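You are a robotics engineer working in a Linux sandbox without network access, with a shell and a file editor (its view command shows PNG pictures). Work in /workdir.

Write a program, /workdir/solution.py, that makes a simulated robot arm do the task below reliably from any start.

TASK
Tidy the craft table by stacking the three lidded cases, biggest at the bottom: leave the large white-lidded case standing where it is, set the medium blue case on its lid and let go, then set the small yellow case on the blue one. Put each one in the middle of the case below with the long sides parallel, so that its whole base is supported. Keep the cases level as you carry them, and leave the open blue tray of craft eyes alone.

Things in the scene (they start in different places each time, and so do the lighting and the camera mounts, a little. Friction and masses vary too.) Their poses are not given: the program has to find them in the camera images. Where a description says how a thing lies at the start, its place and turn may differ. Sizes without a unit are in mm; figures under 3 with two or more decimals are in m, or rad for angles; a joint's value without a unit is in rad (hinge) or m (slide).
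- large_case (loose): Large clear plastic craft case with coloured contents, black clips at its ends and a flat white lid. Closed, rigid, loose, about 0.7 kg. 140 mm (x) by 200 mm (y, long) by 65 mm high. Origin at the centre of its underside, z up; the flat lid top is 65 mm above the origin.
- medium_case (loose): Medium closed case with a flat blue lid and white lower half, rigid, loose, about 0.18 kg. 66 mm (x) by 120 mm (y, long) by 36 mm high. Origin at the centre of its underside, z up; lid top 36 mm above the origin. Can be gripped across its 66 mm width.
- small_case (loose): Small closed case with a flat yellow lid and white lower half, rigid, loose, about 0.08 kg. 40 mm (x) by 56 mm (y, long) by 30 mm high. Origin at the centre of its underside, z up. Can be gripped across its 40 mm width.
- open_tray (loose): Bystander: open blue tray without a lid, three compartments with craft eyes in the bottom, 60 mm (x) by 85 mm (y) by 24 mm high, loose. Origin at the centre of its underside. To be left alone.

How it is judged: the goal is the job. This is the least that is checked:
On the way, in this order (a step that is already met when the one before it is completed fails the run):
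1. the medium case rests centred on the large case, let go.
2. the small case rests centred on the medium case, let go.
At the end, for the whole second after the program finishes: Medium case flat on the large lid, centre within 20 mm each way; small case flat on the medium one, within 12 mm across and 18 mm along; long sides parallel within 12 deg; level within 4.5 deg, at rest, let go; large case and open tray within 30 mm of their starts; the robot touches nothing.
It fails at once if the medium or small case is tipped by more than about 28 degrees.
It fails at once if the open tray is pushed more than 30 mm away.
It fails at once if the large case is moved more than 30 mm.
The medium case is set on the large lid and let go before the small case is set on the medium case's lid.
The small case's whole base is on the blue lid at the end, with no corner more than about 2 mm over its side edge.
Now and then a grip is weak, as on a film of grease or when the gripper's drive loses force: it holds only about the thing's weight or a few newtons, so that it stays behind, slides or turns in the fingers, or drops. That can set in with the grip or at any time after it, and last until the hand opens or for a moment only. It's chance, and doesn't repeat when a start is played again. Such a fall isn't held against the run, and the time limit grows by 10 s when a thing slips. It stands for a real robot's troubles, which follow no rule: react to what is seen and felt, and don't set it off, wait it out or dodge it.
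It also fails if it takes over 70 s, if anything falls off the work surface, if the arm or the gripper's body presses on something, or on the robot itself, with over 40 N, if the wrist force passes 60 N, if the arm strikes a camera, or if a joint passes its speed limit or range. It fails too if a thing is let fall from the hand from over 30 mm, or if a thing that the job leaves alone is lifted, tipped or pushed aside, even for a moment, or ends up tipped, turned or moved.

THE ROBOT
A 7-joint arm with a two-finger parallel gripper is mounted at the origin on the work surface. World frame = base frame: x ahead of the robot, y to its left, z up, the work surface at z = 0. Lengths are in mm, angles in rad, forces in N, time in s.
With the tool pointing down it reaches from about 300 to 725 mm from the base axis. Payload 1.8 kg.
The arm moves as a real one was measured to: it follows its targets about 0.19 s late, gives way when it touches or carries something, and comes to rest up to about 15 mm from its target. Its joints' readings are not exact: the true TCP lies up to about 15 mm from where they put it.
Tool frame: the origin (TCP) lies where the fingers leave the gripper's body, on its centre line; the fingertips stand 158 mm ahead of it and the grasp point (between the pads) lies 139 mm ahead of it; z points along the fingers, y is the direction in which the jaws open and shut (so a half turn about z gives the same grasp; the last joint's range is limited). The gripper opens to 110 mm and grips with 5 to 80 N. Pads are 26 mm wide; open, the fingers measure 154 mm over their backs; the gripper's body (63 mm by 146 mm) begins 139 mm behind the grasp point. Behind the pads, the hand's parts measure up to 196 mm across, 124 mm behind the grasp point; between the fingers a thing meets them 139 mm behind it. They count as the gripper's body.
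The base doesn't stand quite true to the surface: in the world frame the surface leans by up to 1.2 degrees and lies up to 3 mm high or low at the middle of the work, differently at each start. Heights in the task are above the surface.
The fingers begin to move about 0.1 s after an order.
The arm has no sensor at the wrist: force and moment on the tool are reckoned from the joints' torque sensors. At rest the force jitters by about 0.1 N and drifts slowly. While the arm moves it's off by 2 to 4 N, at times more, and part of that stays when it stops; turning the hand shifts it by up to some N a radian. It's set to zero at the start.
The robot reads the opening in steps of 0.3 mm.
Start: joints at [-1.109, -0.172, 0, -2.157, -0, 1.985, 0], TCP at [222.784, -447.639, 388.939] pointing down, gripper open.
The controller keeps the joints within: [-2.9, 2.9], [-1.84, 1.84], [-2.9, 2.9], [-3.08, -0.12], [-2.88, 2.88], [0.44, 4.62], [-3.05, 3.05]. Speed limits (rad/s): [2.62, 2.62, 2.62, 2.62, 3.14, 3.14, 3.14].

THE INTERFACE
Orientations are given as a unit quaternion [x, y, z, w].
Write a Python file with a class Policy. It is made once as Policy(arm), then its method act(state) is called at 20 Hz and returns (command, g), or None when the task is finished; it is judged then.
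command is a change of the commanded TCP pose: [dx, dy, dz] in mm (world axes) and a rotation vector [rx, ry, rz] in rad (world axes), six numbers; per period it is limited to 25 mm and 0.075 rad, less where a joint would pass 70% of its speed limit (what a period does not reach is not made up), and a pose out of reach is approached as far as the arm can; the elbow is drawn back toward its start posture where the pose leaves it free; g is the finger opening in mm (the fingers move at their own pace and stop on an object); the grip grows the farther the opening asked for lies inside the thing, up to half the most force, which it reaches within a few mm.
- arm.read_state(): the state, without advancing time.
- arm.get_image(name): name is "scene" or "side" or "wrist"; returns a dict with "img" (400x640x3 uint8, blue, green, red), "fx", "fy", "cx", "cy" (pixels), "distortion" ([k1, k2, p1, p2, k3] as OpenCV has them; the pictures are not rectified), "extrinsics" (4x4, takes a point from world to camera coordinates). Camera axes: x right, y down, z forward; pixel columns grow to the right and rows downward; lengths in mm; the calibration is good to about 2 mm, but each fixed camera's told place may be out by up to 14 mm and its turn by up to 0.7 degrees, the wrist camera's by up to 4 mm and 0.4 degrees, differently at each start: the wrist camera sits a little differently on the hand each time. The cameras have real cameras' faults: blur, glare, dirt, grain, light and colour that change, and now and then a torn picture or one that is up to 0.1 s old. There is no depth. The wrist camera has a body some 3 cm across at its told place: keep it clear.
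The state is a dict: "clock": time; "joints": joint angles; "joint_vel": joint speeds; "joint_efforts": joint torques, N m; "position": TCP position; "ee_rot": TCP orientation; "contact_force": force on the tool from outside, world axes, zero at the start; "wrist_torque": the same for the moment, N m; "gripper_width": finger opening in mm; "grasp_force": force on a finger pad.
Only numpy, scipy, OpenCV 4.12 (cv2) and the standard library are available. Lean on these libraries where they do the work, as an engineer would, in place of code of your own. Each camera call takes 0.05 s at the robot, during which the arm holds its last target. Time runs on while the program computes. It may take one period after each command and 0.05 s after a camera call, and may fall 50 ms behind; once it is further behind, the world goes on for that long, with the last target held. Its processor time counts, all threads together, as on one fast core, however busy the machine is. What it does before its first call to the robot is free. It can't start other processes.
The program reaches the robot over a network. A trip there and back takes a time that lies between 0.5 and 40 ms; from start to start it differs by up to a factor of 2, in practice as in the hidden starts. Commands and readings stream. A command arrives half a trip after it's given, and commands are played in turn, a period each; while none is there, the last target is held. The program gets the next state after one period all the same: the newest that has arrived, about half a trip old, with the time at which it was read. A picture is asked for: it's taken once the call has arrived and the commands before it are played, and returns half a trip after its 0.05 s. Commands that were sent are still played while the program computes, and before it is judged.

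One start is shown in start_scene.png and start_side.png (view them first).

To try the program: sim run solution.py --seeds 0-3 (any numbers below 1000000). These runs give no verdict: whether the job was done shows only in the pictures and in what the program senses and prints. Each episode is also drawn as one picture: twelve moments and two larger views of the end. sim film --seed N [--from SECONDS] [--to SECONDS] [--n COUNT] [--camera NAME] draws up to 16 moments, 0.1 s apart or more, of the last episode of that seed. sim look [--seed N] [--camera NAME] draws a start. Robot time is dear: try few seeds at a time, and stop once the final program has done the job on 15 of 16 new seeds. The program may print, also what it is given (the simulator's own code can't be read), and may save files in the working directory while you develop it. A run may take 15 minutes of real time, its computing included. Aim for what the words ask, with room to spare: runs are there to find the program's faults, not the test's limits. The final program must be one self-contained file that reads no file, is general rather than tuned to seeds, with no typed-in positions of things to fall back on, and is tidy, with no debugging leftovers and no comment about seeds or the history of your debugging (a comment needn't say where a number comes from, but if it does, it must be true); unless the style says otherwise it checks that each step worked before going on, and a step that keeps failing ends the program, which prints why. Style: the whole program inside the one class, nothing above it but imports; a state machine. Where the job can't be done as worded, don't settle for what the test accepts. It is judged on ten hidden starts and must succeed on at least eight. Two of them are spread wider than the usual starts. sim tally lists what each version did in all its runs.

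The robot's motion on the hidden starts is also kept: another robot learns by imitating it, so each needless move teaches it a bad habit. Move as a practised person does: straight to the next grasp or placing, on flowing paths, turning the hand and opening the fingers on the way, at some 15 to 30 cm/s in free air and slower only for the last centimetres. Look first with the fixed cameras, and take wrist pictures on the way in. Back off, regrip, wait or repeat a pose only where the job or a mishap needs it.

View /workdir/start_scene.png

View /workdir/start_side.png

```bash
cd /workdir; ls -la; sim --help; sim run --help; sim look --help; sim film --help; nproc; python3 -c "import cv2,scipy,numpy;print(cv2.__version__,scipy.__version__,numpy.__version__)"
```

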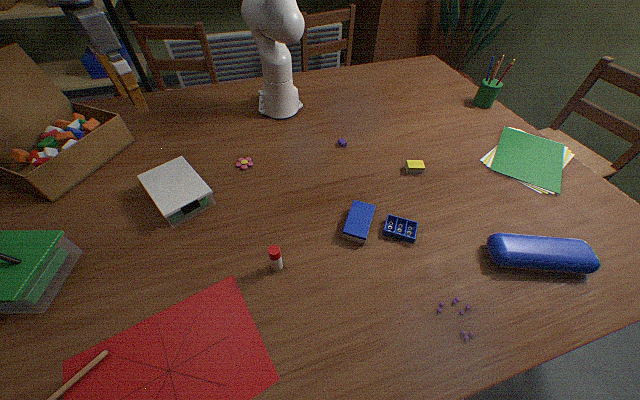

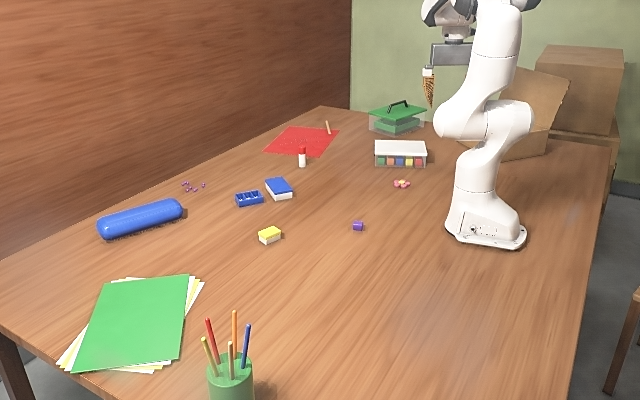

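```text
total 912
drwxr-xr-x  3 agent agent   4096 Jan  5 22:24 .
drwxr-xr-x 23 root  root    4096 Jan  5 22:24 ..
drwxr-xr-x  2 agent agent   4096 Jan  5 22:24 pics
-rw-r--r--  1 agent agent 579173 Jan  1  1970 start_scene.png
-rw-r--r--  1 agent agent 338123 Jan  1  1970 start_side.png
usage: sim [-h] {run,look,film,tally} ...

positional arguments:
  {run,look,film,tally}

options:
  -h, --help            show this help message and exit
usage: sim run [-h] [--seeds SEEDS] [--film] program

positional arguments:
  program

options:
  -h, --help     show this help message and exit
  --seeds SEEDS
  --film
usage: sim look [-h] [--seed SEED] [--camera CAMERA]

options:
  -h, --help       show this help message and exit
  --seed SEED
  --camera CAMERA
usage: sim film [-h] [--seed SEED] [--from START] [--to STOP] [--n N]
                [--camera CAMERA]

options:
  -h, --help       show this help message and exit
  --seed SEED
  --from START
  --to STOP
  --n N
  --camera CAMERA
4
4.12.0 1.16.1 2.3.5
```

```bash
cd /workdir; sim look --seed 1; sim look --seed 1 --camera wrist; sim tally; ls -la pics .
```

```text
picture: /workdir/pics/look_1.png
picture: /workdir/pics/look_2.png
no runs yet
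.:
total 912
drwxr-xr-x  3 agent agent   4096 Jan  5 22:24 .
drwxr-xr-x 23 root  root    4096 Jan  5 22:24 ..
drwxr-xr-x  2 agent agent   4096 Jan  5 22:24 pics
-rw-r--r--  1 agent agent 579173 Jan  1  1970 start_scene.png
-rw-r--r--  1 agent agent 338123 Jan  1  1970 start_side.png

pics:
total 776
drwxr-xr-x 2 agent agent   4096 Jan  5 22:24 .
drwxr-xr-x 3 agent agent   4096 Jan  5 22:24 ..
-rw-r--r-- 1 agent agent 357090 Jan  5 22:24 look_1.png
-rw-r--r-- 1 agent agent 423452 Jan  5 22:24 look_2.png
```

View /workdir/pics/look_1.png

View /workdir/pics/look_2.png

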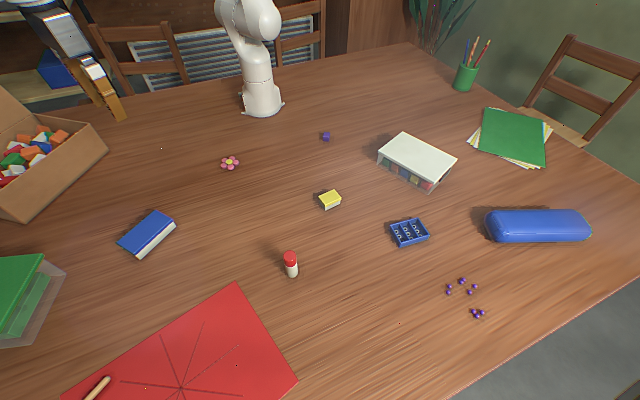

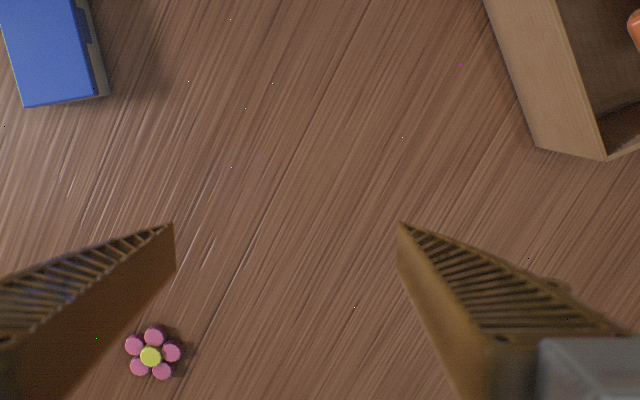

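```bash
cd /workdir; mkdir -p data; cat > probe.py <<'E'
import numpy as np, pickle, os, glob
class Policy:
    def __init__(s, arm): s.arm=arm
    def act(s, st):
        d={n:[s.arm.get_image(n) for _ in range(2)] for n in ("scene","side","wrist")}
        d['st']=st
        tag=abs(int(d['scene'][0]['extrinsics'][0][3]*1000))
        pickle.dump(d,open(f'/workdir/data/p_{tag}.pkl','wb'))
        np.set_printoptions(precision=3,suppress=True)
        print(tag, st)
        for n in ("scene","side","wrist"):
            c=d[n][0]; print(n,[c[k] for k in('fx','fy','cx','cy','distortion')]); print(np.linalg.inv(c['extrinsics'])[:3])
        return None
E
time sim run probe.py --seeds 0-5; ls data
```

```text
seed 0: ran (1.79 s)
  peaks (forces smoothed over 0.04 s; joint_speed as a share of its limit): {'wrist_N': 0.05, 'joint_speed': 0.0}
  printed:
    196621 {'clock': 0.0, 'joints': array([-1.109, -0.17 ,  0.   , -2.156, -0.   ,  1.985,  0.   ]), 'joint_vel': array([-0.001, -0.001, -0.001,  0.   ,  0.001,  0.002,  0.   ]), 'joint_efforts': array([ -0.132, -26.889,  -0.322,  25.244,   0.742,   2.668,   0.056]), 'position': array([ 222.89 , -447.848,  388.273]), 'ee_rot': array([ 0.85 , -0.527, -0.001, -0.   ]), 'contact_force': array([0., 0., 0.]), 'wrist_torque': array([-0.001, -0.001, -0.002]), 'grasp_force': 0.0, 'gripper_width': 110.432}
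    scene [276.77777777777777, 276.77777777777777, 319.5, 199.5, array([0.002, 0.   , 0.   , 0.   , 0.   ])]
    [[   0.365    0.736   -0.57  1020.778]
     [   0.931   -0.278    0.238 -201.888]
     [   0.017   -0.617   -0.787  670.148]]
    side [485.0, 485.0, 310.5, 179.0, array([ 0.16, -0.22,  0.  ,  0.  ,  0.  ])]
    [[  -0.838   -0.245    0.488 -276.575]
     [  -0.546    0.353   -0.76  1310.707]
     [   0.014   -0.903   -0.429  769.284]]
    wrist [462.7, 462.66, 318.3, 201.79, array([ 0.009, -0.057,  0.   , -0.001,  0.038])]
    [[  -0.895   -0.436   -0.09   240.01 ]
     [  -0.445    0.877    0.181 -512.902]
     [   0.       0.202   -0.979  451.976]]
seed 1: ran (1.77 s)
  peaks (forces smoothed over 0.04 s; joint_speed as a share of its limit): {'wrist_N': 0.06, 'joint_speed': 0.0}
  printed:
    232834 {'clock': 0.0, 'joints': array([-1.109, -0.17 ,  0.   , -2.156,  0.   ,  1.985, -0.   ]), 'joint_vel': array([-0.001,  0.   ,  0.001,  0.001,  0.001,  0.002,  0.   ]), 'joint_efforts': array([  0.41 , -26.985,   0.313,  25.229,   0.784,   2.659,   0.056]), 'position': array([ 222.893, -447.846,  388.275]), 'ee_rot': array([ 0.85 , -0.527, -0.001, -0.   ]), 'contact_force': array([0., 0., 0.]), 'wrist_torque': array([ 0.002, -0.005,  0.001]), 'grasp_force': 0.0, 'gripper_width': 110.432}
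    scene [276.77777777777777, 276.77777777777777, 319.5, 199.5, array([0.002, 0.   , 0.   , 0.   , 0.   ])]
    [[   0.41     0.692   -0.594 1037.046]
     [   0.912   -0.309    0.269 -212.816]
     [   0.003   -0.652   -0.758  616.112]]
    side [485.0, 485.0, 310.5, 179.0, array([ 0.16, -0.22,  0.  ,  0.  ,  0.  ])]
    [[  -0.85    -0.223    0.477 -264.243]
     [  -0.526    0.364   -0.768 1333.531]
     [  -0.002   -0.904   -0.427  779.252]]
    wrist [462.7, 462.66, 318.3, 201.79, array([ 0.009, -0.057,  0.   , -0.001,  0.038])]
    [[  -0.895   -0.436   -0.09   240.012]
     [  -0.445    0.877    0.181 -512.9  ]
     [   0.       0.202   -0.979  451.98 ]]
seed 2: ran (1.8 s)
  peaks (forces smoothed over 0.04 s; joint_speed as a share of its limit): {'wrist_N': 0.07, 'joint_speed': 0.0}
  printed:
    181292 {'clock': 0.0, 'joints': array([-1.109, -0.17 ,  0.   , -2.156, -0.   ,  1.985,  0.   ]), 'joint_vel': array([ 0.001,  0.   ,  0.   , -0.001,  0.001,  0.001,  0.   ]), 'joint_efforts': array([ -0.26 , -26.866,  -0.482,  25.248,   0.737,   2.671,   0.046]), 'position': array([ 222.897, -447.847,  388.272]), 'ee_rot': array([ 0.85 , -0.527, -0.001, -0.   ]), 'contact_force': array([0., 0., 0.]), 'wrist_torque': array([ 0.001,  0.003, -0.001]), 'grasp_force': 0.0, 'gripper_width': 110.432}
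    scene [276.77777777777777, 276.77777777777777, 319.5, 199.5, array([0.002, 0.   , 0.   , 0.   , 0.   ])]
    [[   0.344    0.741   -0.577 1035.   ]
     [   0.939   -0.267    0.217 -190.789]
     [   0.007   -0.616   -0.787  646.155]]
    side [485.0, 485.0, 310.5, 179.0, array([ 0.16, -0.22,  0.  ,  0.  ,  0.  ])]
    [[  -0.839   -0.226    0.495 -281.358]
     [  -0.544    0.369   -0.754 1330.479]
     [  -0.012   -0.902   -0.432  805.208]]
    wrist [462.7, 462.66, 318.3, 201.79, array([ 0.009, -0.057,  0.   , -0.001,  0.038])]
    [[  -0.895   -0.436   -0.09   240.012]
     [  -0.445    0.877    0.181 -512.903]
     [   0.       0.202   -0.979  451.973]]
seed 3: ran (1.79 s)
  peaks (forces smoothed over 0.04 s; joint_speed as a share of its limit): {'wrist_N': 0.08, 'joint_speed': 0.0}
  printed:
    189226 {'clock': 0.0, 'joints': array([-1.109, -0.17 ,  0.   , -2.156,  0.   ,  1.985,  0.   ]), 'joint_vel': array([ 0.   ,  0.   , -0.   , -0.001, -0.   , -0.001,  0.   ]), 'joint_efforts': array([ -0.54 , -27.28 ,  -0.814,  25.138,   0.713,   2.631,   0.06 ]), 'position': array([ 222.907, -447.835,  388.288]), 'ee_rot': array([ 0.85 , -0.527, -0.001, -0.   ]), 'contact_force': array([0., 0., 0.]), 'wrist_torque': array([-0.001, -0.002, -0.003]), 'grasp_force': 0.0, 'gripper_width': 110.432}
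    scene [276.77777777777777, 276.77777777777777, 319.5, 199.5, array([0.002, 0.   , 0.   , 0.   , 0.   ])]
    [[   0.361    0.746   -0.559 1026.166]
     [   0.932   -0.285    0.222 -199.201]
     [   0.006   -0.602   -0.799  655.125]]
    side [485.0, 485.0, 310.5, 179.0, array([ 0.16, -0.22,  0.  ,  0.  ,  0.  ])]
    [[  -0.845   -0.201    0.495 -312.358]
     [  -0.534    0.329   -0.778 1346.393]
     [  -0.007   -0.923   -0.386  744.084]]
    wrist [462.7, 462.66, 318.3, 201.79, array([ 0.009, -0.057,  0.   , -0.001,  0.038])]
    [[  -0.895   -0.436   -0.09   240.028]
     [  -0.445    0.877    0.181 -512.887]
     [   0.       0.202   -0.979  451.993]]
seed 4: ran (1.84 s)
  peaks (forces smoothed over 0.04 s; joint_speed as a share of its limit): {'wrist_N': 0.07, 'joint_speed': 0.0}
  printed:
    202193 {'clock': 0.0, 'joints': array([-1.109, -0.17 ,  0.   , -2.156,  0.   ,  1.985, -0.   ]), 'joint_vel': array([-0.   , -0.001, -0.001,  0.   ,  0.   , -0.   ,  0.   ]), 'joint_efforts': array([  0.329, -27.128,   0.205,  25.192,   0.766,   2.655,   0.043]), 'position': array([ 222.891, -447.847,  388.283]), 'ee_rot': array([ 0.85 , -0.527, -0.001, -0.   ]), 'contact_force': array([0., 0., 0.]), 'wrist_torque': array([ 0.005, -0.004,  0.006]), 'grasp_force': 0.0, 'gripper_width': 110.432}
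    scene [276.77777777777777, 276.77777777777777, 319.5, 199.5, array([0.002, 0.   , 0.   , 0.   , 0.   ])]
    [[   0.357    0.704   -0.614 1043.531]
     [   0.934   -0.28     0.221 -170.476]
     [  -0.016   -0.652   -0.758  653.914]]
    side [485.0, 485.0, 310.5, 179.0, array([ 0.16, -0.22,  0.  ,  0.  ,  0.  ])]
    [[  -0.849   -0.244    0.468 -252.538]
     [  -0.528    0.363   -0.768 1305.561]
     [   0.018   -0.899   -0.437  789.741]]
    wrist [462.7, 462.66, 318.3, 201.79, array([ 0.009, -0.057,  0.   , -0.001,  0.038])]
    [[  -0.895   -0.436   -0.09   240.007]
     [  -0.445    0.877    0.181 -512.899]
     [   0.       0.202   -0.979  451.985]]
seed 5: ran (1.83 s)
  peaks (forces smoothed over 0.04 s; joint_speed as a share of its limit): {'wrist_N': 0.07, 'joint_speed': 0.0}
  printed:
    199663 {'clock': 0.0, 'joints': array([-1.109, -0.17 ,  0.   , -2.156,  0.   ,  1.985, -0.   ]), 'joint_vel': array([-0.001, -0.001,  0.001, -0.   ,  0.   , -0.001, -0.001]), 'joint_efforts': array([ -0.202, -26.738,  -0.413,  25.265,   0.736,   2.683,   0.06 ]), 'position': array([ 222.892, -447.847,  388.265]), 'ee_rot': array([ 0.85 , -0.527, -0.001, -0.   ]), 'contact_force': array([0., 0., 0.]), 'wrist_torque': array([-0.   ,  0.001,  0.002]), 'grasp_force': 0.0, 'gripper_width': 110.432}
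    scene [276.77777777777777, 276.77777777777777, 319.5, 199.5, array([0.002, 0.   , 0.   , 0.   , 0.   ])]
    [[   0.37     0.732   -0.572 1030.925]
     [   0.929   -0.276    0.248 -212.734]
     [   0.024   -0.623   -0.782  647.852]]
    side [485.0, 485.0, 310.5, 179.0, array([ 0.16, -0.22,  0.  ,  0.  ,  0.  ])]
    [[  -0.846   -0.198    0.496 -298.125]
     [  -0.532    0.378   -0.758 1315.052]
     [  -0.038   -0.905   -0.425  799.201]]
    wrist [462.7, 462.66, 318.3, 201.79, array([ 0.009, -0.057,  0.   , -0.001,  0.038])]
    [[  -0.895   -0.436   -0.09   240.011]
     [  -0.445    0.877    0.181 -512.906]
     [   0.       0.202   -0.979  451.968]]
6 run
p_181292.pkl
p_189226.pkl
p_196621.pkl
p_199663.pkl
p_202193.pkl
p_232834.pkl

real	0m7.156s
user	0m0.020s
sys	0m0.008s
```

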